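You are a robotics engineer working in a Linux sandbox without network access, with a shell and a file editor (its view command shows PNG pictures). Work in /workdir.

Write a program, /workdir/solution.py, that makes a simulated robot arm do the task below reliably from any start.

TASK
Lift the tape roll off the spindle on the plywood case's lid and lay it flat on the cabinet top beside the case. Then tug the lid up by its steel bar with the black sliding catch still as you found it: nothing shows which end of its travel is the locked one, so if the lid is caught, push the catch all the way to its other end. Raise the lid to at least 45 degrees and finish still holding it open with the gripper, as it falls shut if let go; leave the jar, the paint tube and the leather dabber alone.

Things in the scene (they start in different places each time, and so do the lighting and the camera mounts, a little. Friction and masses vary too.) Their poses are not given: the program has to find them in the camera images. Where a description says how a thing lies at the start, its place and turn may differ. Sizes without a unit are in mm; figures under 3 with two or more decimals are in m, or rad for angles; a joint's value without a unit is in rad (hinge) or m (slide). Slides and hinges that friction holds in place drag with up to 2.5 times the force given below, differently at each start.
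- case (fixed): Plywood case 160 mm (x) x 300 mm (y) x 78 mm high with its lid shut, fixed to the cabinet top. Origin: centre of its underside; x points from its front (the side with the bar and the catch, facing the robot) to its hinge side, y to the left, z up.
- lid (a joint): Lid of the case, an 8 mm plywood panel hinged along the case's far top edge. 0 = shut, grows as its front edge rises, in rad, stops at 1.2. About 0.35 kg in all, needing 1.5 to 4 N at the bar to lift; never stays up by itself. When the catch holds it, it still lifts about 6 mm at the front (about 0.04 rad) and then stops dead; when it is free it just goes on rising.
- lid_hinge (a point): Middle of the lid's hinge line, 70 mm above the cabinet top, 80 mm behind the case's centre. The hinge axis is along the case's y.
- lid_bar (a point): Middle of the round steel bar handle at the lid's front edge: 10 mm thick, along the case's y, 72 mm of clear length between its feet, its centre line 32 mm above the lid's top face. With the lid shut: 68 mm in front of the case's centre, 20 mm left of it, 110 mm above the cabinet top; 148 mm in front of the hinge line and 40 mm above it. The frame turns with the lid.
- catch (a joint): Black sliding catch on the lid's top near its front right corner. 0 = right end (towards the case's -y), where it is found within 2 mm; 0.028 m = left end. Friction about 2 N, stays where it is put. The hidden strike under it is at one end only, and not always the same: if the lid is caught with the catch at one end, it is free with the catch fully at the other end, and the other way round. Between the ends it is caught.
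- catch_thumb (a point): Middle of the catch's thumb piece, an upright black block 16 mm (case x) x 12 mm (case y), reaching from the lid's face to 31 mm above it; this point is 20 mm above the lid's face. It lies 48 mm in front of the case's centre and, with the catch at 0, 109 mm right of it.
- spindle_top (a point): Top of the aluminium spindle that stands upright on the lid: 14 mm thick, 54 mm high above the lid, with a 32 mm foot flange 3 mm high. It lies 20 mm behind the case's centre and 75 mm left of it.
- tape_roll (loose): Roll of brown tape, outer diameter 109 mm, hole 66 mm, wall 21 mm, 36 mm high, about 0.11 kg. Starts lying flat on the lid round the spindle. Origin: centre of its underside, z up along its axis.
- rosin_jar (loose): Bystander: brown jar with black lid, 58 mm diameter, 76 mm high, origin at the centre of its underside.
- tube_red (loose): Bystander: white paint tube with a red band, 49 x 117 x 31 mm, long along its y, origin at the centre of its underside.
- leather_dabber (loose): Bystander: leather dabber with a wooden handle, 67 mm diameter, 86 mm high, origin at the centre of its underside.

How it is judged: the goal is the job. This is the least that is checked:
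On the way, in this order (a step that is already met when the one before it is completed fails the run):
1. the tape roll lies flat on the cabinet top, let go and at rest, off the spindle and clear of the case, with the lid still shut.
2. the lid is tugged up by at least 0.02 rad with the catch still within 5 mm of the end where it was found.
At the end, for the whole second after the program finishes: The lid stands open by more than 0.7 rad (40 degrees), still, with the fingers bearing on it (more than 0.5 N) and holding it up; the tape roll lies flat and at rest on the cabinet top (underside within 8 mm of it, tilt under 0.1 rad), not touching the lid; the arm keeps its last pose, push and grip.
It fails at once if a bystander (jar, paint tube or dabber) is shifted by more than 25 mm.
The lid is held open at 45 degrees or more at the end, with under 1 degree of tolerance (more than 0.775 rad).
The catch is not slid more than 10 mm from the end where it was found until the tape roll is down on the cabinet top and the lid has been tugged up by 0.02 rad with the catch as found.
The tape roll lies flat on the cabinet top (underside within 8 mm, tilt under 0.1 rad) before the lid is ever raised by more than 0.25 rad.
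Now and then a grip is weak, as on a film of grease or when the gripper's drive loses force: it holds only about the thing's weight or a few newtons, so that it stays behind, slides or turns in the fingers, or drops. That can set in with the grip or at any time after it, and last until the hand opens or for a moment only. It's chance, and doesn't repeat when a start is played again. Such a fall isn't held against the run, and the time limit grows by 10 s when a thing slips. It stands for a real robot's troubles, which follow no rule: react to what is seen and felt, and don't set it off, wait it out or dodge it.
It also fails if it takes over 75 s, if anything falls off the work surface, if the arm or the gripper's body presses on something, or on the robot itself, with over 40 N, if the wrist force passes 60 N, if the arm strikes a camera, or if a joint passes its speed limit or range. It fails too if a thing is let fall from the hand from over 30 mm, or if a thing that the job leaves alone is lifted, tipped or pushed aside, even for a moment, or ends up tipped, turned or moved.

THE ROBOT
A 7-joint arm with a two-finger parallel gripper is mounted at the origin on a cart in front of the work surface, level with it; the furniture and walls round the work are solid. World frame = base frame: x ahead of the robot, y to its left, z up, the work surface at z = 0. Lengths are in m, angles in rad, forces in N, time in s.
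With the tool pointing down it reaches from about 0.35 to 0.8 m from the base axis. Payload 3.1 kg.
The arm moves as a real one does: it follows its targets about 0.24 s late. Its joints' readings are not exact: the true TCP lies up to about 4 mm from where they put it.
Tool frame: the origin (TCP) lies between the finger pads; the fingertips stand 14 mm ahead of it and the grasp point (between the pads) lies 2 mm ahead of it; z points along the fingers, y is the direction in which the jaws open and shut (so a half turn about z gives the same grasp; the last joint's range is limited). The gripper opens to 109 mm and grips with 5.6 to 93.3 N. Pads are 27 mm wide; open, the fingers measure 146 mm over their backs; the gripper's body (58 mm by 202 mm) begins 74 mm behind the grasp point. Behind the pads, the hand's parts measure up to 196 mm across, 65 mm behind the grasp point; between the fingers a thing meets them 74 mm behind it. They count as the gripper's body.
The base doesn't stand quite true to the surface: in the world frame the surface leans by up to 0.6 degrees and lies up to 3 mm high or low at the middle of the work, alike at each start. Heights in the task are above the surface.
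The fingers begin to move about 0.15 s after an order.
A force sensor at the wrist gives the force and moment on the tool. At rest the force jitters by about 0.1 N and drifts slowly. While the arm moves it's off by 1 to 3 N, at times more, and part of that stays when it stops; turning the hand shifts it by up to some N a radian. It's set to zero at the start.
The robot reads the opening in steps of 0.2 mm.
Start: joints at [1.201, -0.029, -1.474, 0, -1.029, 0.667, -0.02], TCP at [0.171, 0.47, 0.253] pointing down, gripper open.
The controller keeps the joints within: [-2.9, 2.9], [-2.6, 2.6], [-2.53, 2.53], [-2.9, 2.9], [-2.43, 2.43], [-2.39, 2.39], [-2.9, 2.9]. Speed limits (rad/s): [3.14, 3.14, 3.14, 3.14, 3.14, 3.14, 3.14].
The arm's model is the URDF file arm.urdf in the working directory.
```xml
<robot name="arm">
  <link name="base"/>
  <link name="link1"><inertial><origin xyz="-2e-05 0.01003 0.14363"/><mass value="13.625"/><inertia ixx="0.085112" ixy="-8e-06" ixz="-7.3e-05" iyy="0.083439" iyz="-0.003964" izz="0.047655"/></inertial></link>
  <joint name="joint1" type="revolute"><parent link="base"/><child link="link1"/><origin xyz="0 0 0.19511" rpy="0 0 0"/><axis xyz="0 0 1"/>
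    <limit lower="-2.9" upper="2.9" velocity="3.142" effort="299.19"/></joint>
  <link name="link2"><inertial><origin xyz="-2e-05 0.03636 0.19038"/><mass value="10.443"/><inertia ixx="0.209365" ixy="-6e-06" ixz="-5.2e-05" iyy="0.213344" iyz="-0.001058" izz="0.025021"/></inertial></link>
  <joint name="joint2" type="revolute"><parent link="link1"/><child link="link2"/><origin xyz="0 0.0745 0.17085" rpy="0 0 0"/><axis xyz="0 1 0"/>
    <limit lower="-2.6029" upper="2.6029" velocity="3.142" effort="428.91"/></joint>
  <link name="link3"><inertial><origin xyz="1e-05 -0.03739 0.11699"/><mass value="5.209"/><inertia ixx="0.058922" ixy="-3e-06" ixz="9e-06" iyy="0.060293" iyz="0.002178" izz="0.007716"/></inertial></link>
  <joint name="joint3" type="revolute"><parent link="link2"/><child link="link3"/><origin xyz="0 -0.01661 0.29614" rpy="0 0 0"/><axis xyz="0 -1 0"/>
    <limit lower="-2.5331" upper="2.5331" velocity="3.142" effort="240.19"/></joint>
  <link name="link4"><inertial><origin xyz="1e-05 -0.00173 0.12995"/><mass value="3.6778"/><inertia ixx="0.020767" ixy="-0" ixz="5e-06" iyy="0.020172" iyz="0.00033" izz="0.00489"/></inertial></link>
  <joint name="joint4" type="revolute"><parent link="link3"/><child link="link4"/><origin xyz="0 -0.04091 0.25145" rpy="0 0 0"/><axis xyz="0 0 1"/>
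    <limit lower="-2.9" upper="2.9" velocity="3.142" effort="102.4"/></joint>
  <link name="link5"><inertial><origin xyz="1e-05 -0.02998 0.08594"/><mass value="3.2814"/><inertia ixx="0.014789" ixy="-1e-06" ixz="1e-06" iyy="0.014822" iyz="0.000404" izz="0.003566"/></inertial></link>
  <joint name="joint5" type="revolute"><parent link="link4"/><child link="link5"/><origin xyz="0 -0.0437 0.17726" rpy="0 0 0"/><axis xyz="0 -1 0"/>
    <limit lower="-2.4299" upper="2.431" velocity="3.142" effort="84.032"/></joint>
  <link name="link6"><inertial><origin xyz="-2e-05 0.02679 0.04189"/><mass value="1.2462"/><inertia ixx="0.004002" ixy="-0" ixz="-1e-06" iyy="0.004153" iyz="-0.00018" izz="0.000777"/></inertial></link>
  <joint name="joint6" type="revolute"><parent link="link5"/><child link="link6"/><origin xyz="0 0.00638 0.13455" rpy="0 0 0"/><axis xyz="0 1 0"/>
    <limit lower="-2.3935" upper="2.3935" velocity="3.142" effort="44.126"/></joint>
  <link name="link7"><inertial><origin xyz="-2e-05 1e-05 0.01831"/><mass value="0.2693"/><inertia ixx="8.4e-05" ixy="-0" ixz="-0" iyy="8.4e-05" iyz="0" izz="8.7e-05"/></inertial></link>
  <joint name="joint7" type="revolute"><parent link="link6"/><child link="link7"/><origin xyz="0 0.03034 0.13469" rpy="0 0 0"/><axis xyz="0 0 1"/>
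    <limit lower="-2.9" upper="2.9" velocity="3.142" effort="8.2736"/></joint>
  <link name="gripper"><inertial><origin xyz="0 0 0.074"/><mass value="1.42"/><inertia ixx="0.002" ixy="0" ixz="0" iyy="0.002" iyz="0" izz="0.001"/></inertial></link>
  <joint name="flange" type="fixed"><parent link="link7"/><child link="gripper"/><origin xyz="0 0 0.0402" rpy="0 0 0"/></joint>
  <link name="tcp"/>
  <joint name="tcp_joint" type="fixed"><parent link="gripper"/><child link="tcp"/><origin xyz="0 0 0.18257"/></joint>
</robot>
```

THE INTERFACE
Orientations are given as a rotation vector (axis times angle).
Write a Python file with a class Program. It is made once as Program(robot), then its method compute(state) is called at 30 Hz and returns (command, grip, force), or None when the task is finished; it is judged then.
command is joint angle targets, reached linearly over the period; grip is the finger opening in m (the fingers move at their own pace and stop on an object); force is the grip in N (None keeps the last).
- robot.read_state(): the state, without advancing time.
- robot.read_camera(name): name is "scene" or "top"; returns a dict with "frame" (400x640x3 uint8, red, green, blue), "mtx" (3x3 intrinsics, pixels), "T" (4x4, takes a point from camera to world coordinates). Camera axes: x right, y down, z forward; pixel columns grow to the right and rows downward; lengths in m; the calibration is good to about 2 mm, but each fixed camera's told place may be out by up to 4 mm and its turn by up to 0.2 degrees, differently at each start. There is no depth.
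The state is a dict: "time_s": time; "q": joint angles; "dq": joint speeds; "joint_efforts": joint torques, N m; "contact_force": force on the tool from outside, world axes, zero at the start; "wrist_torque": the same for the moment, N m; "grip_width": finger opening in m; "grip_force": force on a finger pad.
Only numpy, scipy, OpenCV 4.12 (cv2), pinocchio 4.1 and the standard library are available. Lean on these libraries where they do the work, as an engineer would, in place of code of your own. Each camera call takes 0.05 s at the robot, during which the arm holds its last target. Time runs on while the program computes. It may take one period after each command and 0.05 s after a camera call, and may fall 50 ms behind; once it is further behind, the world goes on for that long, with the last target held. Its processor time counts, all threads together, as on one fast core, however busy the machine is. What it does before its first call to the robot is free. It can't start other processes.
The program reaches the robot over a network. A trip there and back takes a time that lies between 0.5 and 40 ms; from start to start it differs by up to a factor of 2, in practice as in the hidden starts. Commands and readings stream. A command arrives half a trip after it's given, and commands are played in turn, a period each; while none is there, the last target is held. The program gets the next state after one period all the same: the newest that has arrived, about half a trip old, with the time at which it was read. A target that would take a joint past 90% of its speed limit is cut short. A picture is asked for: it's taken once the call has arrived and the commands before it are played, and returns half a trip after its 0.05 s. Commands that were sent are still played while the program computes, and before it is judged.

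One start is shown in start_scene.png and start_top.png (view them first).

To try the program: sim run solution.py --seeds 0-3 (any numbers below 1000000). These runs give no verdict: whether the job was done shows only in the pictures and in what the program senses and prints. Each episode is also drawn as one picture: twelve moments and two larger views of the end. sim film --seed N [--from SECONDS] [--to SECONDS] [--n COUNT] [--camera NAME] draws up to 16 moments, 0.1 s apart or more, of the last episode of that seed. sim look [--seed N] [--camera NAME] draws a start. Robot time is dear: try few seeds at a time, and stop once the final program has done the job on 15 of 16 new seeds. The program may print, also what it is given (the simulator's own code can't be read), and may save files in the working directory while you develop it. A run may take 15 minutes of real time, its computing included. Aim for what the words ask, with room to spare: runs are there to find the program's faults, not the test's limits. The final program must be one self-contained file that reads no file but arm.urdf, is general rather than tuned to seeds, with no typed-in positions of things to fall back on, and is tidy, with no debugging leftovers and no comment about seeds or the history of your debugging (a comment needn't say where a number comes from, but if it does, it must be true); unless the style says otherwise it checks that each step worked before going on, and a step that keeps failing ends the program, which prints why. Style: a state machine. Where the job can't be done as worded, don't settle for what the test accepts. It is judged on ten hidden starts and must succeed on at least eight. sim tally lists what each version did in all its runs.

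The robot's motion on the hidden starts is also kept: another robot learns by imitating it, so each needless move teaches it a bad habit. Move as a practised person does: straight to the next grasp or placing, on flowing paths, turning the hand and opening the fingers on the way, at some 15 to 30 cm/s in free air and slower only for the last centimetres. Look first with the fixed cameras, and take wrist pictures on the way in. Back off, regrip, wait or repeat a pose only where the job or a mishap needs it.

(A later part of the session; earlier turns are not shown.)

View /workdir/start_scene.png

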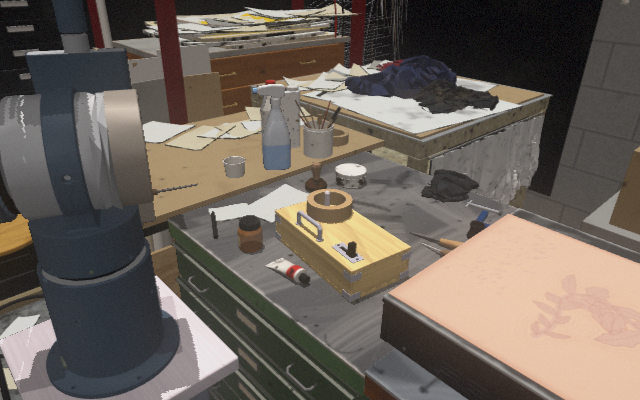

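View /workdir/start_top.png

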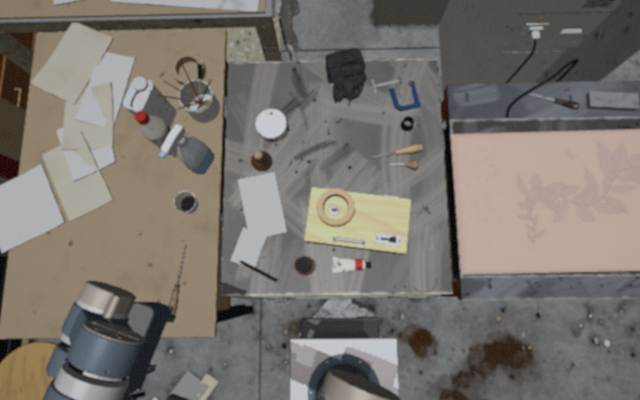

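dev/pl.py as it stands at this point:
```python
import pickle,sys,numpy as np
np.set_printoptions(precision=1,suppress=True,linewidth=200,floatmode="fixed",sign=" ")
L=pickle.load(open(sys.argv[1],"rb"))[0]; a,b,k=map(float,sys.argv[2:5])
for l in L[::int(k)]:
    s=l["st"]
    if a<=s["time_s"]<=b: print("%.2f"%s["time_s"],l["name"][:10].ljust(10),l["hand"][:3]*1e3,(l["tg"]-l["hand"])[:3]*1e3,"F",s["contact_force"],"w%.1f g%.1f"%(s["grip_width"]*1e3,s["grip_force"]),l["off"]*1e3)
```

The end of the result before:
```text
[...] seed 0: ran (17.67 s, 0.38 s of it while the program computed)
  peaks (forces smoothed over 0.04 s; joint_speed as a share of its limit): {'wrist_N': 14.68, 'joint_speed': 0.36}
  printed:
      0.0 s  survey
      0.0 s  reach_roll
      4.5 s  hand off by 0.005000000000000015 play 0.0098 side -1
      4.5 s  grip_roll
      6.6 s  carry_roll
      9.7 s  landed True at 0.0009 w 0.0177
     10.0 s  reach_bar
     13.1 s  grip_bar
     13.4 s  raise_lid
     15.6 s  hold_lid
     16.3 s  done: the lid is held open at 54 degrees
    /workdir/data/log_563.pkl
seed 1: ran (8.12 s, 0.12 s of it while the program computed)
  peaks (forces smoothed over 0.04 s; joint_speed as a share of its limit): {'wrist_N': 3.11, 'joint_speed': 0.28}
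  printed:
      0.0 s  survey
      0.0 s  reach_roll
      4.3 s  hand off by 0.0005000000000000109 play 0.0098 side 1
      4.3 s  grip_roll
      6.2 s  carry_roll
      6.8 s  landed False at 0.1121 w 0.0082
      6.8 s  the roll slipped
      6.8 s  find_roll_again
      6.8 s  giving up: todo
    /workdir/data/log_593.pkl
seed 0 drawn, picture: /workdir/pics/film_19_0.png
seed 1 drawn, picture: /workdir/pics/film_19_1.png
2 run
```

View /workdir/pics/film_19_0.png

```bash
cd /workdir; python dev/pl.py data/log_563.pkl 3.5 17 3; python dev/pl.py data/log_593.pkl 5.5 7 1
```

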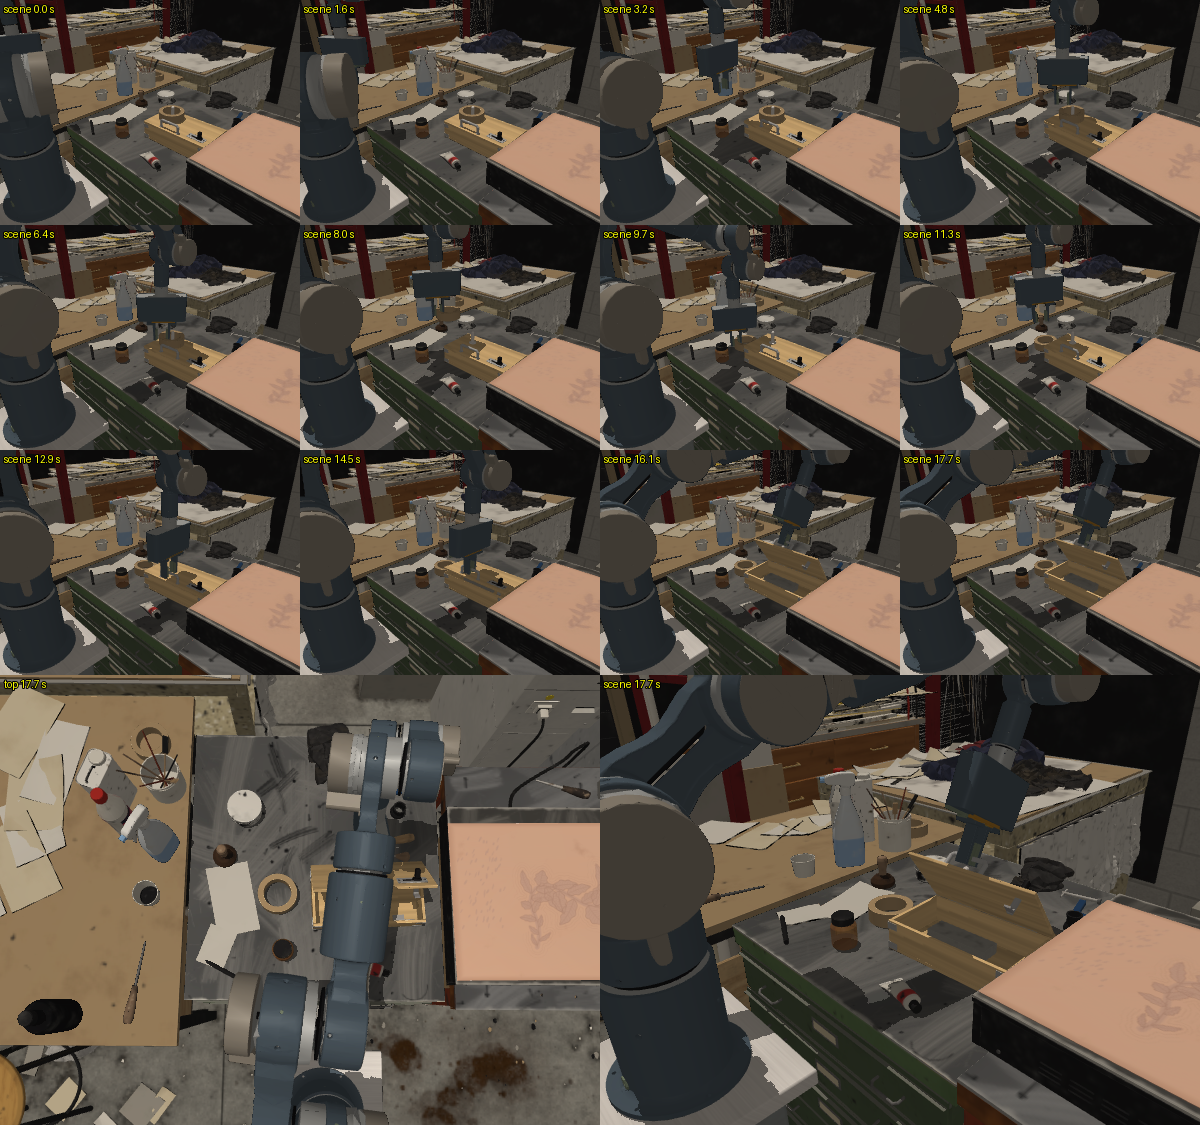

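```text
3.54 reach_roll [ 480.3   75.7  206.6] [ 39.5 -47.6  -2.9] F [-0.2 -7.1 -2.5] w35.9 g0.0 [ 0.0  0.0  0.0]
3.64 reach_roll [ 492.6   60.5  205.2] [ 39.1 -47.0  -2.8] F [-2.6 -6.8 -2.4] w35.9 g0.0 [ 0.0  0.0  0.0]
3.74 reach_roll [ 504.8   45.3  203.7] [ 36.3 -43.6  -2.4] F [-2.0 -7.3 -0.7] w35.9 g0.0 [ 0.0  0.0  0.0]
3.84 reach_roll [ 516.8   30.4  202.1] [ 30.0 -35.7  -5.4] F [-0.9 -6.2  0.2] w35.9 g0.0 [ 0.0  0.0  0.0]
3.94 reach_roll [ 527.6   16.7  200.4] [ 21.4 -24.8 -10.4] F [-2.7 -6.0 -1.6] w35.9 g0.0 [ 0.0  0.0  0.0]
4.04 reach_roll [ 536.4    5.8  197.7] [ 13.5 -14.9 -15.4] F [-1.9 -7.0  0.8] w35.9 g0.0 [ 0.0  0.0  0.0]
4.14 reach_roll [540.8  -1.3 192.9] [  9.2  -7.9 -18.5] F [-2.5 -7.9 -0.6] w35.9 g0.0 [ 0.0  0.0  0.0]
4.24 reach_roll [544.2  -5.4 186.7] [  5.8  -3.9 -20.4] F [-2.4 -7.1  0.2] w35.9 g0.0 [ 0.0  0.0  0.0]
4.34 reach_roll [547.1  -7.2 180.9] [  2.8  -2.0 -22.0] F [-3.4 -6.5 -1.1] w35.9 g0.0 [ 0.0  0.0  0.0]
4.44 grip_roll  [552.6 -12.0 167.6] [  0.4  -0.7 -10.5] F [-2.4 -6.2 -0.1] w35.9 g0.0 [-3.3  3.8  0.0]
4.63 grip_roll  [552.0 -12.3 161.5] [-0.8  1.6 -6.6] F [-2.9 -5.8 -1.2] w35.9 g0.0 [-3.3  3.8  0.0]
4.73 grip_roll  [552.9 -12.5 159.2] [-3.0  3.3 -7.1] F [-2.7 -6.2 -0.1] w35.9 g0.0 [-3.3  3.8  0.0]
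4.83 grip_roll  [553.6 -12.5 157.8] [-3.7  3.3 -9.2] F [-2.5 -6.4 -0.2] w35.9 g0.0 [-3.3  3.8  0.0]
4.93 grip_roll  [551.6 -11.4 154.6] [-1.7  2.2 -9.5] F [-2.6 -5.2 -0.4] w35.9 g0.0 [-3.3  3.8  0.0]
5.03 grip_roll  [550.7 -10.3 152.0] [ -0.7   1.1 -10.4] F [-3.1 -6.1 -0.6] w35.9 g0.0 [-3.3  3.8  0.0]
5.13 grip_roll  [551.0  -9.8 149.4] [ -1.1   0.6 -11.3] F [-3.5 -6.2 -0.8] w35.9 g0.0 [-3.3  3.8  0.0]
5.23 grip_roll  [550.4  -9.5 145.5] [ -0.4   0.3 -10.9] F [-2.8 -6.6 -0.2] w35.9 g0.0 [-3.3  3.8  0.0]
5.33 grip_roll  [550.0  -9.4 141.7] [ -0.0   0.2 -10.6] F [-2.9 -5.9 -0.8] w35.9 g0.0 [-3.3  3.8  0.0]
5.43 grip_roll  [549.6  -9.3 138.1] [  0.3   0.1 -10.5] F [-3.0 -6.1 -0.4] w35.9 g0.0 [-3.3  3.8  0.0]
5.53 grip_roll  [549.3  -9.3 134.6] [  0.6   0.1 -10.5] F [-2.9 -6.3 -0.1] w35.9 g0.0 [-3.3  3.8  0.0]
5.63 grip_roll  [549.7  -9.3 131.2] [  0.3   0.1 -10.8] F [-3.5 -5.6 -0.4] w35.9 g0.0 [-3.3  3.8  0.0]
5.73 grip_roll  [549.8  -9.3 127.7] [  0.1   0.1 -13.3] F [-2.2 -6.4  0.4] w35.9 g0.0 [-3.3  3.8  0.0]
5.83 grip_roll  [550.0  -9.3 124.1] [ -0.0   0.1 -15.7] F [-2.8 -6.2 -0.4] w35.9 g0.0 [-3.3  3.8  0.0]
5.93 grip_roll  [550.3  -9.3 119.7] [ -0.3   0.1 -14.3] F [-2.1 -5.9  0.4] w35.9 g0.0 [-3.3  3.8  0.0]
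6.03 grip_roll  [550.0  -9.3 114.1] [-0.0  0.0 -8.8] F [-2.7 -5.8 -0.2] w35.9 g0.0 [-3.3  3.8  0.0]
6.13 grip_roll  [549.3  -9.2 109.1] [ 0.7  0.0 -3.8] F [-3.5 -6.1 -1.0] w35.9 g0.0 [-3.3  3.8  0.0]
6.23 grip_roll  [549.3  -9.2 106.8] [ 0.6  0.0 -1.5] F [-3.2 -6.3 -0.6] w35.9 g0.0 [-3.3  3.8  0.0]
6.33 grip_roll  [550.1  -9.3 106.4] [-0.1  0.1 -1.1] F [-2.9 -6.0 -0.2] w35.9 g0.0 [-3.3  3.8  0.0]
6.43 grip_roll  [550.3  -9.3 106.1] [-0.4  0.1 -0.8] F [-2.9 -5.9 -0.4] w35.6 g0.0 [-3.3  3.8  0.0]
6.53 grip_roll  [550.3  -9.2 105.9] [-0.3  0.0 -0.5] F [-3.0 -5.8  0.6] w21.9 g9.3 [-3.3  3.8  0.0]
6.63 carry_roll [551.2  -9.3 106.1] [-1.3  0.1  3.2] F [-2.1 -5.6  0.4] w17.7 g38.2 [-3.3  3.8  0.0]
6.73 carry_roll [551.2  -9.3 106.0] [-1.2  0.1 15.4] F [-2.6 -5.8  1.4] w17.7 g38.2 [-3.3  3.8  0.0]
6.83 carry_roll [550.4  -9.3 106.1] [-0.5  0.1 35.2] F [-1.5 -6.1  0.1] w17.7 g38.2 [-3.3  3.8  0.0]
6.93 carry_roll [546.1  -9.1 110.0] [ 3.9 -0.1 54.4] F [-4.3 -5.7 -3.0] w17.7 g38.1 [-3.3  3.8  0.0]
7.03 carry_roll [547.6  -9.2 123.9] [  2.2   1.2  55.7] F [-2.2 -7.0 -2.6] w17.7 g38.1 [-3.3  3.8  0.0]
7.13 carry_roll [550.8  -9.3 144.8] [-1.7  7.8 42.6] F [-3.4 -5.5  0.1] w17.7 g38.1 [-3.3  3.8  0.0]
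7.23 carry_roll [552.5  -8.9 164.0] [-4.9 20.8 25.3] F [-2.6 -5.1 -0.8] w17.7 g38.1 [-3.3  3.8  0.0]
7.33 carry_roll [551.6  -5.8 176.6] [-6.4 38.8 12.7] F [-2.4 -7.4 -0.6] w17.7 g38.1 [-3.3  3.8  0.0]
7.43 carry_roll [ 549.6    2.1  183.0] [-7.4 57.4  6.3] F [-3.0 -6.6 -0.9] w17.7 g38.1 [-3.3  3.8  0.0]
7.53 carry_roll [ 547.2   16.5  185.7] [-7.9 69.7  3.7] F [-2.5 -6.6 -1.6] w17.7 g38.1 [-3.3  3.8  0.0]
7.63 carry_roll [ 544.6   37.1  187.0] [-8.3 74.1  2.3] F [-3.3 -6.7 -2.1] w17.7 g38.1 [-3.3  3.8  0.0]
7.73 carry_roll [ 542.1   61.0  187.9] [-7.7 67.9  0.8] F [-3.2 -5.1 -1.3] w17.7 g38.1 [-3.3  3.8  0.0]
7.83 carry_roll [ 539.4   85.9  189.0] [-6.1 53.0 -6.1] F [-2.3 -4.9 -1.4] w17.7 g38.1 [-3.3  3.8  0.0]
7.93 carry_roll [ 536.9  108.0  189.4] [ -4.1  35.3 -18.6] F [-2.6 -3.2  0.1] w17.7 g38.1 [-3.3  3.8  0.0]
8.03 carry_roll [ 533.9  124.4  186.9] [ -1.1  19.0 -35.2] F [-3.0 -5.8 -1.6] w17.7 g38.1 [-3.3  3.8  0.0]
8.13 carry_roll [ 534.7  134.8  180.8] [ -2.0   8.6 -49.1] F [-2.5 -5.7 -0.1] w17.7 g38.1 [-3.3  3.8  0.0]
8.23 carry_roll [ 534.6  139.4  167.5] [ -1.8   4.0 -55.9] F [-2.3 -5.8  0.4] w17.7 g38.1 [-3.3  3.8  0.0]
8.33 carry_roll [ 532.8  140.8  149.2] [ -0.1   2.6 -57.5] F [-2.2 -8.1 -0.6] w17.7 g38.1 [-3.3  3.8  0.0]
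8.43 carry_roll [ 532.7  141.6  130.2] [  0.1   1.8 -58.5] F [-3.2 -7.3 -1.3] w17.7 g38.1 [-3.3  3.8  0.0]
8.53 carry_roll [ 533.1  142.3  111.2] [ -0.3   1.1 -57.8] F [-2.1 -5.5 -2.2] w17.7 g38.1 [-3.3  3.8  0.0]
8.63 carry_roll [ 533.3  142.8   91.7] [ -0.5   0.7 -49.3] F [-1.8 -8.2 -2.6] w17.7 g38.1 [-3.3  3.8  0.0]
8.73 carry_roll [ 532.9  143.0   72.5] [ -0.1   0.4 -33.2] F [-0.8 -6.1 -1.3] w17.7 g38.1 [-3.3  3.8  0.0]
8.83 carry_roll [ 531.7  142.9   56.5] [  1.1   0.6 -18.4] F [-2.6 -6.2 -3.7] w17.7 g38.1 [-3.3  3.8  0.0]
8.93 carry_roll [ 531.7  143.0   47.2] [  1.1   0.5 -10.8] F [-3.6 -6.6 -2.2] w17.7 g38.1 [-3.3  3.8  0.0]
9.03 carry_roll [ 533.2  143.4   43.2] [-0.4  0.0 -8.7] F [-2.3 -7.1 -0.9] w17.7 g38.1 [-3.3  3.8  0.0]
9.13 carry_roll [ 534.0  143.7   40.7] [-1.3 -0.3 -8.0] F [-2.0 -6.7 -1.2] w17.7 g38.1 [-3.3  3.8  0.0]
9.23 carry_roll [ 533.7  143.6   38.0] [-0.9 -0.2 -7.1] F [-2.4 -6.4 -1.7] w17.7 g38.1 [-3.3  3.8  0.0]
9.33 carry_roll [ 533.3  143.5   35.5] [-0.5 -0.1 -6.4] F [-1.9 -6.5 -1.7] w17.7 g38.1 [-3.3  3.8  0.0]
9.43 carry_roll [ 533.2  143.5   33.4] [-0.4 -0.0 -6.0] F [-2.2 -6.3 -1.3] w17.7 g38.1 [-3.3  3.8  0.0]
9.53 carry_roll [ 533.0  143.4   31.3] [-0.3 -0.0 -5.8] F [-1.8 -6.5 -1.9] w17.7 g38.1 [-3.3  3.8  0.0]
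9.63 carry_roll [ 533.0  143.4   29.4] [-0.2  0.0 -5.7] F [-1.7 -6.8 -1.4] w17.7 g38.1 [-3.3  3.8  0.0]
9.73 landed Tru [ 532.9  143.4   28.0] [-0.0  0.0  0.2] F [-4.5 -7.5  7.4] w17.7 g38.5 [-3.3  3.8  0.0]
9.83 landed Tru [ 534.1  143.7   28.0] [-1.2 -0.3  0.3] F [-4.9 -7.5 14.9] w17.7 g38.4 [-3.3  3.8  0.0]
9.93 landed Tru [ 534.5  143.8   27.2] [-1.6 -0.4  1.0] F [-0.1 -6.1 -0.1] w20.9 g0.0 [-3.3  3.8  0.0]
10.03 reach_bar  [ 532.5  143.3   26.1] [ 0.4  0.1  4.5] F [-3.1 -6.1 -1.8] w35.9 g0.0 [-3.3  3.8  0.0]
10.13 reach_bar  [ 533.8  143.6   27.2] [-0.9 -0.2 12.2] F [-1.5 -6.1 -0.2] w39.6 g0.0 [-3.3  3.8  0.0]
10.23 reach_bar  [ 531.7  143.1   27.4] [  1.2   0.3  29.2] F [-3.2 -6.2 -1.1] w39.8 g0.0 [-3.3  3.8  0.0]
10.33 reach_bar  [ 531.3  143.0   32.1] [  1.7   0.4  49.8] F [-1.8 -6.8 -1.9] w40.1 g0.0 [-3.3  3.8  0.0]
10.43 reach_bar  [ 531.4  143.2   43.2] [  1.5   0.3  66.7] F [-1.8 -6.0 -1.5] w40.1 g0.0 [-3.3  3.8  0.0]
10.53 reach_bar  [ 532.3  143.4   61.5] [  0.6   0.0  74.7] F [-1.7 -7.1 -0.7] w40.1 g0.0 [-3.3  3.8  0.0]
10.63 reach_bar  [ 533.9  143.8   85.8] [-1.0 -0.5 69.3] F [-0.7 -8.4 -0.7] w40.1 g0.0 [-3.3  3.8  0.0]
10.73 reach_bar  [ 535.3  144.1  111.8] [-3.0 -4.7 54.0] F [-1.2 -7.5  0.6] w40.1 g0.0 [-3.3  3.8  0.0]
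10.83 reach_bar  [ 535.8  144.2  134.6] [ -5.0 -14.4  35.6] F [-2.4 -7.1  0.1] w40.1 g0.0 [-3.3  3.8  0.0]
10.93 reach_bar  [ 534.6  143.2  150.8] [ -6.5 -30.4  19.5] F [-1.8 -6.5  0.0] w40.1 g0.0 [-3.3  3.8  0.0]
11.03 reach_bar  [ 532.7  137.5  160.4] [ -8.2 -48.4  10.0] F [-1.6 -6.3  0.7] w36.9 g0.0 [-3.3  3.8  0.0]
11.13 reach_bar  [ 530.7  126.4  165.8] [-10.2 -62.8   4.6] F [-2.2 -5.9  0.5] w36.1 g0.0 [-3.3  3.8  0.0]
11.23 reach_bar  [ 527.5  109.3  168.8] [-11.0 -71.1   1.6] F [-2.7 -4.5  0.3] w36.1 g0.0 [-3.3  3.8  0.0]
11.33 reach_bar  [ 524.1   87.6  169.9] [-11.5 -74.9   0.5] F [-3.0 -6.6 -0.5] w36.1 g0.0 [-3.3  3.8  0.0]
11.43 reach_bar  [ 520.7   63.8  170.6] [-12.1 -76.5  -0.3] F [-1.1 -7.8 -2.4] w36.1 g0.0 [-3.3  3.8  0.0]
11.53 reach_bar  [ 517.1   39.1  171.0] [-12.3 -77.2  -0.7] F [-1.5 -7.5 -1.2] w36.1 g0.0 [-3.3  3.8  0.0]
11.63 reach_bar  [ 513.3   14.0  171.2] [-12.5 -77.2  -0.9] F [-1.2 -7.7  1.6] w36.1 g0.0 [-3.3  3.8  0.0]
11.73 reach_bar  [509.5 -11.2 171.3] [-11.7 -71.7  -1.0] F [ 0.7 -8.4  0.4] w36.1 g0.0 [-3.3  3.8  0.0]
11.83 reach_bar  [505.6 -36.4 171.4] [ -9.7 -58.8  -4.5] F [-1.7 -8.0 -0.4] w36.1 g0.0 [-3.3  3.8  0.0]
11.93 reach_bar  [501.7 -59.4 171.3] [ -6.8 -41.9 -13.6] F [ 1.5 -8.9 -0.0] w36.1 g0.0 [-3.3  3.8  0.0]
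12.03 reach_bar  [498.3 -77.5 170.0] [ -3.6 -24.9 -24.2] F [-1.1 -8.7 -0.7] w36.1 g0.0 [-3.3  3.8  0.0]
12.13 reach_bar  [496.6 -89.9 165.7] [ -1.9 -12.5 -29.4] F [-0.3 -7.8 -0.3] w36.1 g0.0 [-3.3  3.8  0.0]
12.23 reach_bar  [495.9 -96.9 158.0] [ -1.1  -5.5 -23.6] F [-0.3 -7.2  0.8] w36.1 g0.0 [-3.3  3.8  0.0]
12.33 reach_bar  [494.7 -99.6 147.4] [  0.0  -2.8 -16.8] F [ 0.1 -6.4 -0.0] w36.1 g0.0 [-3.3  3.8  0.0]
12.43 reach_bar  [ 493.4 -100.4  139.6] [  1.3  -2.0 -14.9] F [-0.9 -6.4 -1.0] w36.1 g0.0 [-3.3  3.8  0.0]
12.53 reach_bar  [ 494.9 -101.3  135.7] [ -0.1  -1.1 -17.1] F [ 0.1 -5.6  0.3] w36.1 g0.0 [-3.3  3.8  0.0]
12.63 reach_bar  [ 495.5 -101.8  131.0] [ -0.8  -0.6 -18.4] F [-0.4 -6.3  0.4] w36.1 g0.0 [-3.3  3.8  0.0]
12.73 reach_bar  [ 495.0 -101.9  124.9] [ -0.2  -0.5 -16.4] F [-0.4 -7.0  0.0] w36.1 g0.0 [-3.3  3.8  0.0]
12.83 reach_bar  [ 494.8 -102.1  118.8] [ -0.0  -0.3 -10.4] F [-0.5 -6.6  0.2] w36.1 g0.0 [-3.3  3.8  0.0]
12.93 reach_bar  [ 494.4 -102.1  113.3] [ 0.4 -0.3 -5.0] F [ 0.0 -7.0 -0.8] w36.1 g0.0 [-3.3  3.8  0.0]
13.03 reach_bar  [ 494.2 -102.1  110.4] [ 0.6 -0.3 -2.0] F [-0.0 -6.9 -0.4] w36.1 g0.0 [-3.3  3.8  0.0]
13.13 grip_bar   [ 494.8 -102.3  109.6] [-0.1 -0.1 -1.2] F [ 0.0 -6.7  0.0] w36.1 g0.0 [-3.3  3.8  0.0]
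13.23 grip_bar   [ 495.3 -102.4  109.2] [-0.5  0.0 -0.8] F [ 0.1 -6.7 -0.3] w36.1 g0.0 [-3.3  3.8  0.0]
13.33 grip_bar   [ 495.4 -102.5  108.7] [-0.6  0.1 -0.3] F [-0.2 -6.8 -0.3] w27.9 g0.0 [-3.3  3.8  0.0]
13.43 raise_lid  [ 492.7 -102.5  108.0] [ 2.1  0.1  0.7] F [-17.4  -8.1  10.3] w9.7 g18.6 [-4.1  3.7  0.1]
13.53 raise_lid  [ 493.3 -102.4  108.0] [ 2.1  0.1  2.7] F [-5.7 -7.9  6.7] w9.7 g20.0 [-4.5  3.7  0.2]
13.63 raise_lid  [ 493.6 -102.4  107.9] [ 2.3  0.1  4.7] F [-4.9 -8.4  5.9] w9.7 g20.0 [-4.9  3.7  0.3]
13.73 raise_lid  [ 493.7 -102.4  108.0] [ 2.8  0.1  6.5] F [-2.2 -7.7 -2.8] w9.7 g20.0 [-4.9  3.7  0.4]
13.83 raise_lid  [ 494.2 -102.4  109.7] [ 3.0  0.1  6.7] F [-2.7 -7.0 -2.8] w9.7 g20.0 [-4.9  3.7  0.4]
13.93 raise_lid  [ 494.8 -102.4  111.9] [ 3.0  0.1  6.4] F [-3.7 -6.7 -2.8] w9.7 g20.0 [-5.0  3.7  0.4]
14.03 raise_lid  [ 495.5 -102.4  113.8] [ 3.0  0.1  6.4] F [-4.7 -6.5 -2.4] w9.7 g20.0 [-5.0  3.7  0.4]
14.13 raise_lid  [ 496.2 -102.4  115.7] [ 2.9  0.1  6.3] F [-5.1 -7.0 -2.5] w9.7 g20.0 [-5.2  3.7  0.5]
14.23 raise_lid  [ 497.0 -102.3  117.6] [ 3.0  0.1  6.6] F [-5.7 -7.4 -2.3] w9.7 g20.0 [-5.4  3.7  0.5]
14.33 raise_lid  [ 497.8 -102.3  119.5] [  4.4   0.2  10.1] F [-5.4 -7.4 -1.8] w9.7 g20.0 [-5.5  3.7  0.6]
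14.43 raise_lid  [ 498.6 -102.3  121.6] [  7.7   0.3  16.8] F [-4.8 -7.4 -3.3] w9.7 g20.0 [-5.6  3.7  0.6]
14.53 raise_lid  [ 500.0 -102.2  125.3] [ 12.2   0.5  23.7] F [-4.7 -7.1 -2.5] w9.7 g20.0 [-5.7  3.7  0.7]
14.63 raise_lid  [ 502.6 -102.1  131.7] [ 16.4   0.7  27.5] F [-4.8 -7.8 -3.1] w9.7 g20.0 [-5.7  3.7  0.7]
14.73 raise_lid  [ 506.6 -102.0  139.9] [ 20.1   0.8  28.9] F [-6.4 -7.8 -0.9] w9.7 g20.0 [-5.8  3.7  0.8]
14.83 raise_lid  [ 511.8 -101.8  149.0] [ 23.2   1.0  28.7] F [-8.0 -7.2 -1.1] w9.7 g20.0 [-6.0  3.6  0.9]
14.93 raise_lid  [ 518.1 -101.6  158.3] [ 26.0   1.1  27.7] F [-8.1 -7.9  0.7] w9.7 g20.0 [-6.2  3.6  1.2]
15.03 raise_lid  [ 525.4 -101.3  167.4] [ 28.3   1.2  26.1] F [-9.5 -8.0  2.3] w9.7 g20.0 [-6.5  3.6  1.5]
15.13 raise_lid  [ 533.7 -101.0  176.1] [ 30.2   1.4  24.1] F [-11.7  -6.9   3.6] w9.7 g20.0 [-6.8  3.6  2.0]
15.23 raise_lid  [ 542.8 -100.7  184.2] [ 30.6   1.4  21.2] F [-8.0 -7.0  4.0] w9.7 g20.0 [-7.0  3.6  2.4]
15.33 raise_lid  [ 552.3 -100.4  191.6] [ 28.6   1.4  17.4] F [-8.6 -7.3  5.1] w9.7 g20.0 [-7.3  3.6  2.9]
15.43 raise_lid  [ 561.9 -100.0  197.7] [ 24.5   1.2  13.6] F [-8.1 -8.1  7.7] w9.7 g20.0 [-7.5  3.6  3.5]
15.53 raise_lid  [570.4 -99.7 202.0] [ 19.2   1.1  10.5] F [-9.1 -8.8  9.4] w9.7 g20.0 [-7.8  3.6  4.2]
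15.63 hold_lid   [577.3 -99.5 205.1] [ 12.8   0.8   7.6] F [-7.5 -9.2 10.9] w9.7 g20.0 [-8.0  3.6  4.8]
15.73 hold_lid   [582.3 -99.3 207.5] [ 7.8  0.7  5.1] F [-7.4 -9.0 12.2] w9.7 g20.0 [-8.0  3.6  4.8]
15.83 hold_lid   [585.6 -99.2 209.0] [ 4.5  0.6  3.6] F [-7.3 -9.1 10.9] w9.7 g20.0 [-8.0  3.6  4.8]
15.93 hold_lid   [587.6 -99.1 209.9] [ 2.5  0.5  2.8] F [-6.7 -8.9  8.5] w9.7 g20.0 [-8.0  3.6  4.8]
16.03 hold_lid   [588.5 -99.1 210.3] [ 1.6  0.5  2.4] F [-5.3 -9.3  6.3] w9.7 g20.0 [-8.0  3.6  4.8]
16.13 hold_lid   [588.8 -99.1 210.4] [ 1.2  0.4  2.2] F [-5.3 -9.2  5.4] w9.7 g20.0 [-8.0  3.6  4.8]
16.23 hold_lid   [589.1 -99.1 210.5] [ 1.0  0.4  2.1] F [-5.2 -9.1  5.2] w9.7 g20.0 [-8.0  3.6  4.8]
16.33 done: the  [589.2 -99.1 210.6] [ 0.9  0.4  2.1] F [-5.2 -9.2  5.2] w9.7 g20.0 [-8.0  3.6  4.8]
5.52 grip_roll  [ 633.1   44.0  123.6] [ -0.2   0.1 -15.3] F [-1.9  4.1  0.4] w35.9 g0.0 [-0.4  0.4  0.0]
5.55 grip_roll  [ 633.2   44.0  122.2] [ -0.2   0.0 -15.9] F [-1.1  3.9  0.2] w35.9 g0.0 [-0.4  0.4  0.0]
5.58 grip_roll  [ 633.2   44.0  120.8] [ -0.2   0.1 -15.6] F [-1.4  4.2 -0.2] w35.9 g0.0 [-0.4  0.4  0.0]
5.62 grip_roll  [ 633.0   44.0  119.1] [ -0.1   0.1 -14.3] F [-2.1  4.6 -0.2] w35.9 g0.0 [-0.4  0.4  0.0]
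5.65 grip_roll  [ 632.8   44.0  117.3] [  0.1   0.1 -12.5] F [-1.3  4.1 -0.7] w35.9 g0.0 [-0.4  0.4  0.0]
5.68 grip_roll  [ 632.5   44.0  115.4] [  0.4   0.1 -10.5] F [-1.8  4.3 -0.7] w35.9 g0.0 [-0.4  0.4  0.0]
5.72 grip_roll  [ 632.2   44.0  113.4] [ 0.7  0.1 -8.6] F [-2.6  4.0 -1.1] w35.9 g0.0 [-0.4  0.4  0.0]
5.75 grip_roll  [ 632.1   44.0  111.5] [ 0.9  0.1 -6.6] F [-1.8  5.0 -0.7] w35.9 g0.0 [-0.4  0.4  0.0]
5.78 grip_roll  [ 631.9   44.0  109.7] [ 1.0  0.1 -4.9] F [-1.6  4.2 -1.1] w35.9 g0.0 [-0.4  0.4  0.0]
5.82 grip_roll  [ 631.8   44.0  108.3] [ 1.1  0.1 -3.5] F [-2.2  3.9 -1.3] w35.9 g0.0 [-0.4  0.4  0.0]
5.85 grip_roll  [ 631.7   44.0  107.2] [ 1.2  0.1 -2.4] F [-2.1  4.0 -1.0] w35.9 g0.0 [-0.4  0.4  0.0]
5.88 grip_roll  [ 631.8   44.0  106.5] [ 1.1  0.1 -1.7] F [-2.2  4.0 -1.0] w35.9 g0.0 [-0.4  0.4  0.0]
5.92 grip_roll  [ 632.1   44.0  106.1] [ 0.9  0.1 -1.3] F [-2.3  4.3 -0.9] w35.9 g0.0 [-0.4  0.4  0.0]
5.95 grip_roll  [ 632.4   44.0  106.0] [ 0.5  0.1 -1.1] F [-2.4  4.2 -0.7] w35.9 g0.0 [-0.4  0.4  0.0]
5.98 grip_roll  [ 632.8   44.0  105.9] [ 0.2  0.1 -1.1] F [-2.6  3.8 -0.4] w35.9 g0.0 [-0.4  0.4  0.0]
6.02 grip_roll  [ 633.1   44.0  105.9] [-0.1  0.1 -1.0] F [-2.0  4.3 -0.3] w35.9 g0.0 [-0.4  0.4  0.0]
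6.05 grip_roll  [ 633.3   44.0  105.8] [-0.3  0.0 -0.9] F [-1.8  3.9 -0.0] w35.9 g0.0 [-0.4  0.4  0.0]
6.08 grip_roll  [ 633.4   44.0  105.6] [-0.4  0.0 -0.8] F [-1.7  3.9 -0.1] w35.9 g0.0 [-0.4  0.4  0.0]
6.12 grip_roll  [ 633.5   44.0  105.5] [-0.5  0.0 -0.6] F [-2.0  4.3 -0.3] w35.1 g0.0 [-0.4  0.4  0.0]
6.15 grip_roll  [ 633.5   44.0  105.3] [-0.6  0.0 -0.5] F [-1.8  4.2 -0.3] w31.4 g0.0 [-0.4  0.4  0.0]
6.18 grip_roll  [ 633.4   44.0  105.1] [-0.5  0.0 -0.3] F [-1.9  4.1 -0.3] w26.1 g0.0 [-0.4  0.4  0.0]
6.22 grip_roll  [ 633.0   43.8  105.0] [-0.0  0.2 -0.2] F [-3.2  2.6  5.1] w20.4 g22.7 [-0.4  0.4  0.0]
6.25 carry_roll [ 632.8   44.1  105.1] [ 0.2 -0.0  0.6] F [-1.9  7.9  1.9] w18.2 g40.1 [-0.4  0.4  0.0]
6.28 carry_roll [ 632.9   43.8  105.1] [ 0.0  0.2  1.6] F [-2.2  3.0  2.0] w18.2 g40.4 [-0.4  0.4  0.0]
6.32 carry_roll [ 633.0   43.9  105.1] [-0.0  0.1  3.8] F [-2.3  3.9  1.7] w18.2 g40.3 [-0.4  0.4  0.0]
6.35 carry_roll [ 633.0   43.9  105.1] [-0.0  0.2  6.9] F [-2.4  4.2  2.7] w18.2 g40.3 [-0.4  0.4  0.0]
6.38 carry_roll [ 633.0   43.9  105.1] [-0.0  0.2 10.9] F [-2.3  4.3  2.0] w18.2 g40.3 [-0.4  0.4  0.0]
6.42 carry_roll [ 632.9   44.0  105.1] [  0.0   0.1  15.8] F [-2.0  4.5  0.9] w18.2 g29.4 [-0.4  0.4  0.0]
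6.45 carry_roll [ 632.9   44.0  105.1] [  0.1   0.1  21.5] F [-1.6  4.3 -0.4] w18.4 g12.5 [-0.4  0.4  0.0]
6.48 carry_roll [ 632.7   43.9  105.2] [  0.3   0.1  28.1] F [-1.6  4.2 -1.1] w18.7 g10.3 [-0.4  0.4  0.0]
6.52 carry_roll [ 632.5   43.9  105.6] [  0.4   0.2  35.2] F [-1.8  4.0 -1.4] w18.7 g9.8 [-0.4  0.4  0.0]
6.55 carry_roll [ 632.3   43.9  106.5] [  0.7   0.2  42.7] F [-1.3  4.8 -1.9] w18.7 g9.7 [-0.4  0.4  0.0]
6.58 carry_roll [ 631.6   43.9  108.1] [  1.3   0.2  48.9] F [-1.9  4.2 -2.4] w18.7 g9.8 [-0.4  0.4  0.0]
6.62 carry_roll [ 630.9   43.8  110.6] [  2.0   0.2  53.3] F [-2.3  4.5 -3.6] w18.7 g9.7 [-0.4  0.4  0.0]
6.65 carry_roll [ 630.6   43.8  114.3] [  2.4   0.2  55.6] F [-2.3  3.3 -2.8] w18.4 g9.7 [-0.4  0.4  0.0]
6.68 carry_roll [ 630.8   43.8  119.2] [ 2.1 -0.0 55.8] F [-3.5  3.0 -2.6] w18.4 g9.7 [-0.4  0.4  0.0]
6.72 carry_roll [ 631.3   43.9  125.0] [ 1.2 -1.0 54.1] F [-3.5  2.1 -1.6] w18.4 g9.7 [-0.4  0.4  0.0]
6.75 carry_roll [ 632.1   43.9  131.7] [-0.1 -2.5 50.7] F [-1.2  3.8 -1.1] w16.4 g1.2 [-0.4  0.4  0.0]
6.78 giving up: [ 633.1   43.9  138.9] [-1.1 -2.5 43.5] F [-3.4  4.7 -1.4] w8.2 g0.0 [-0.4  0.4  0.0]
```

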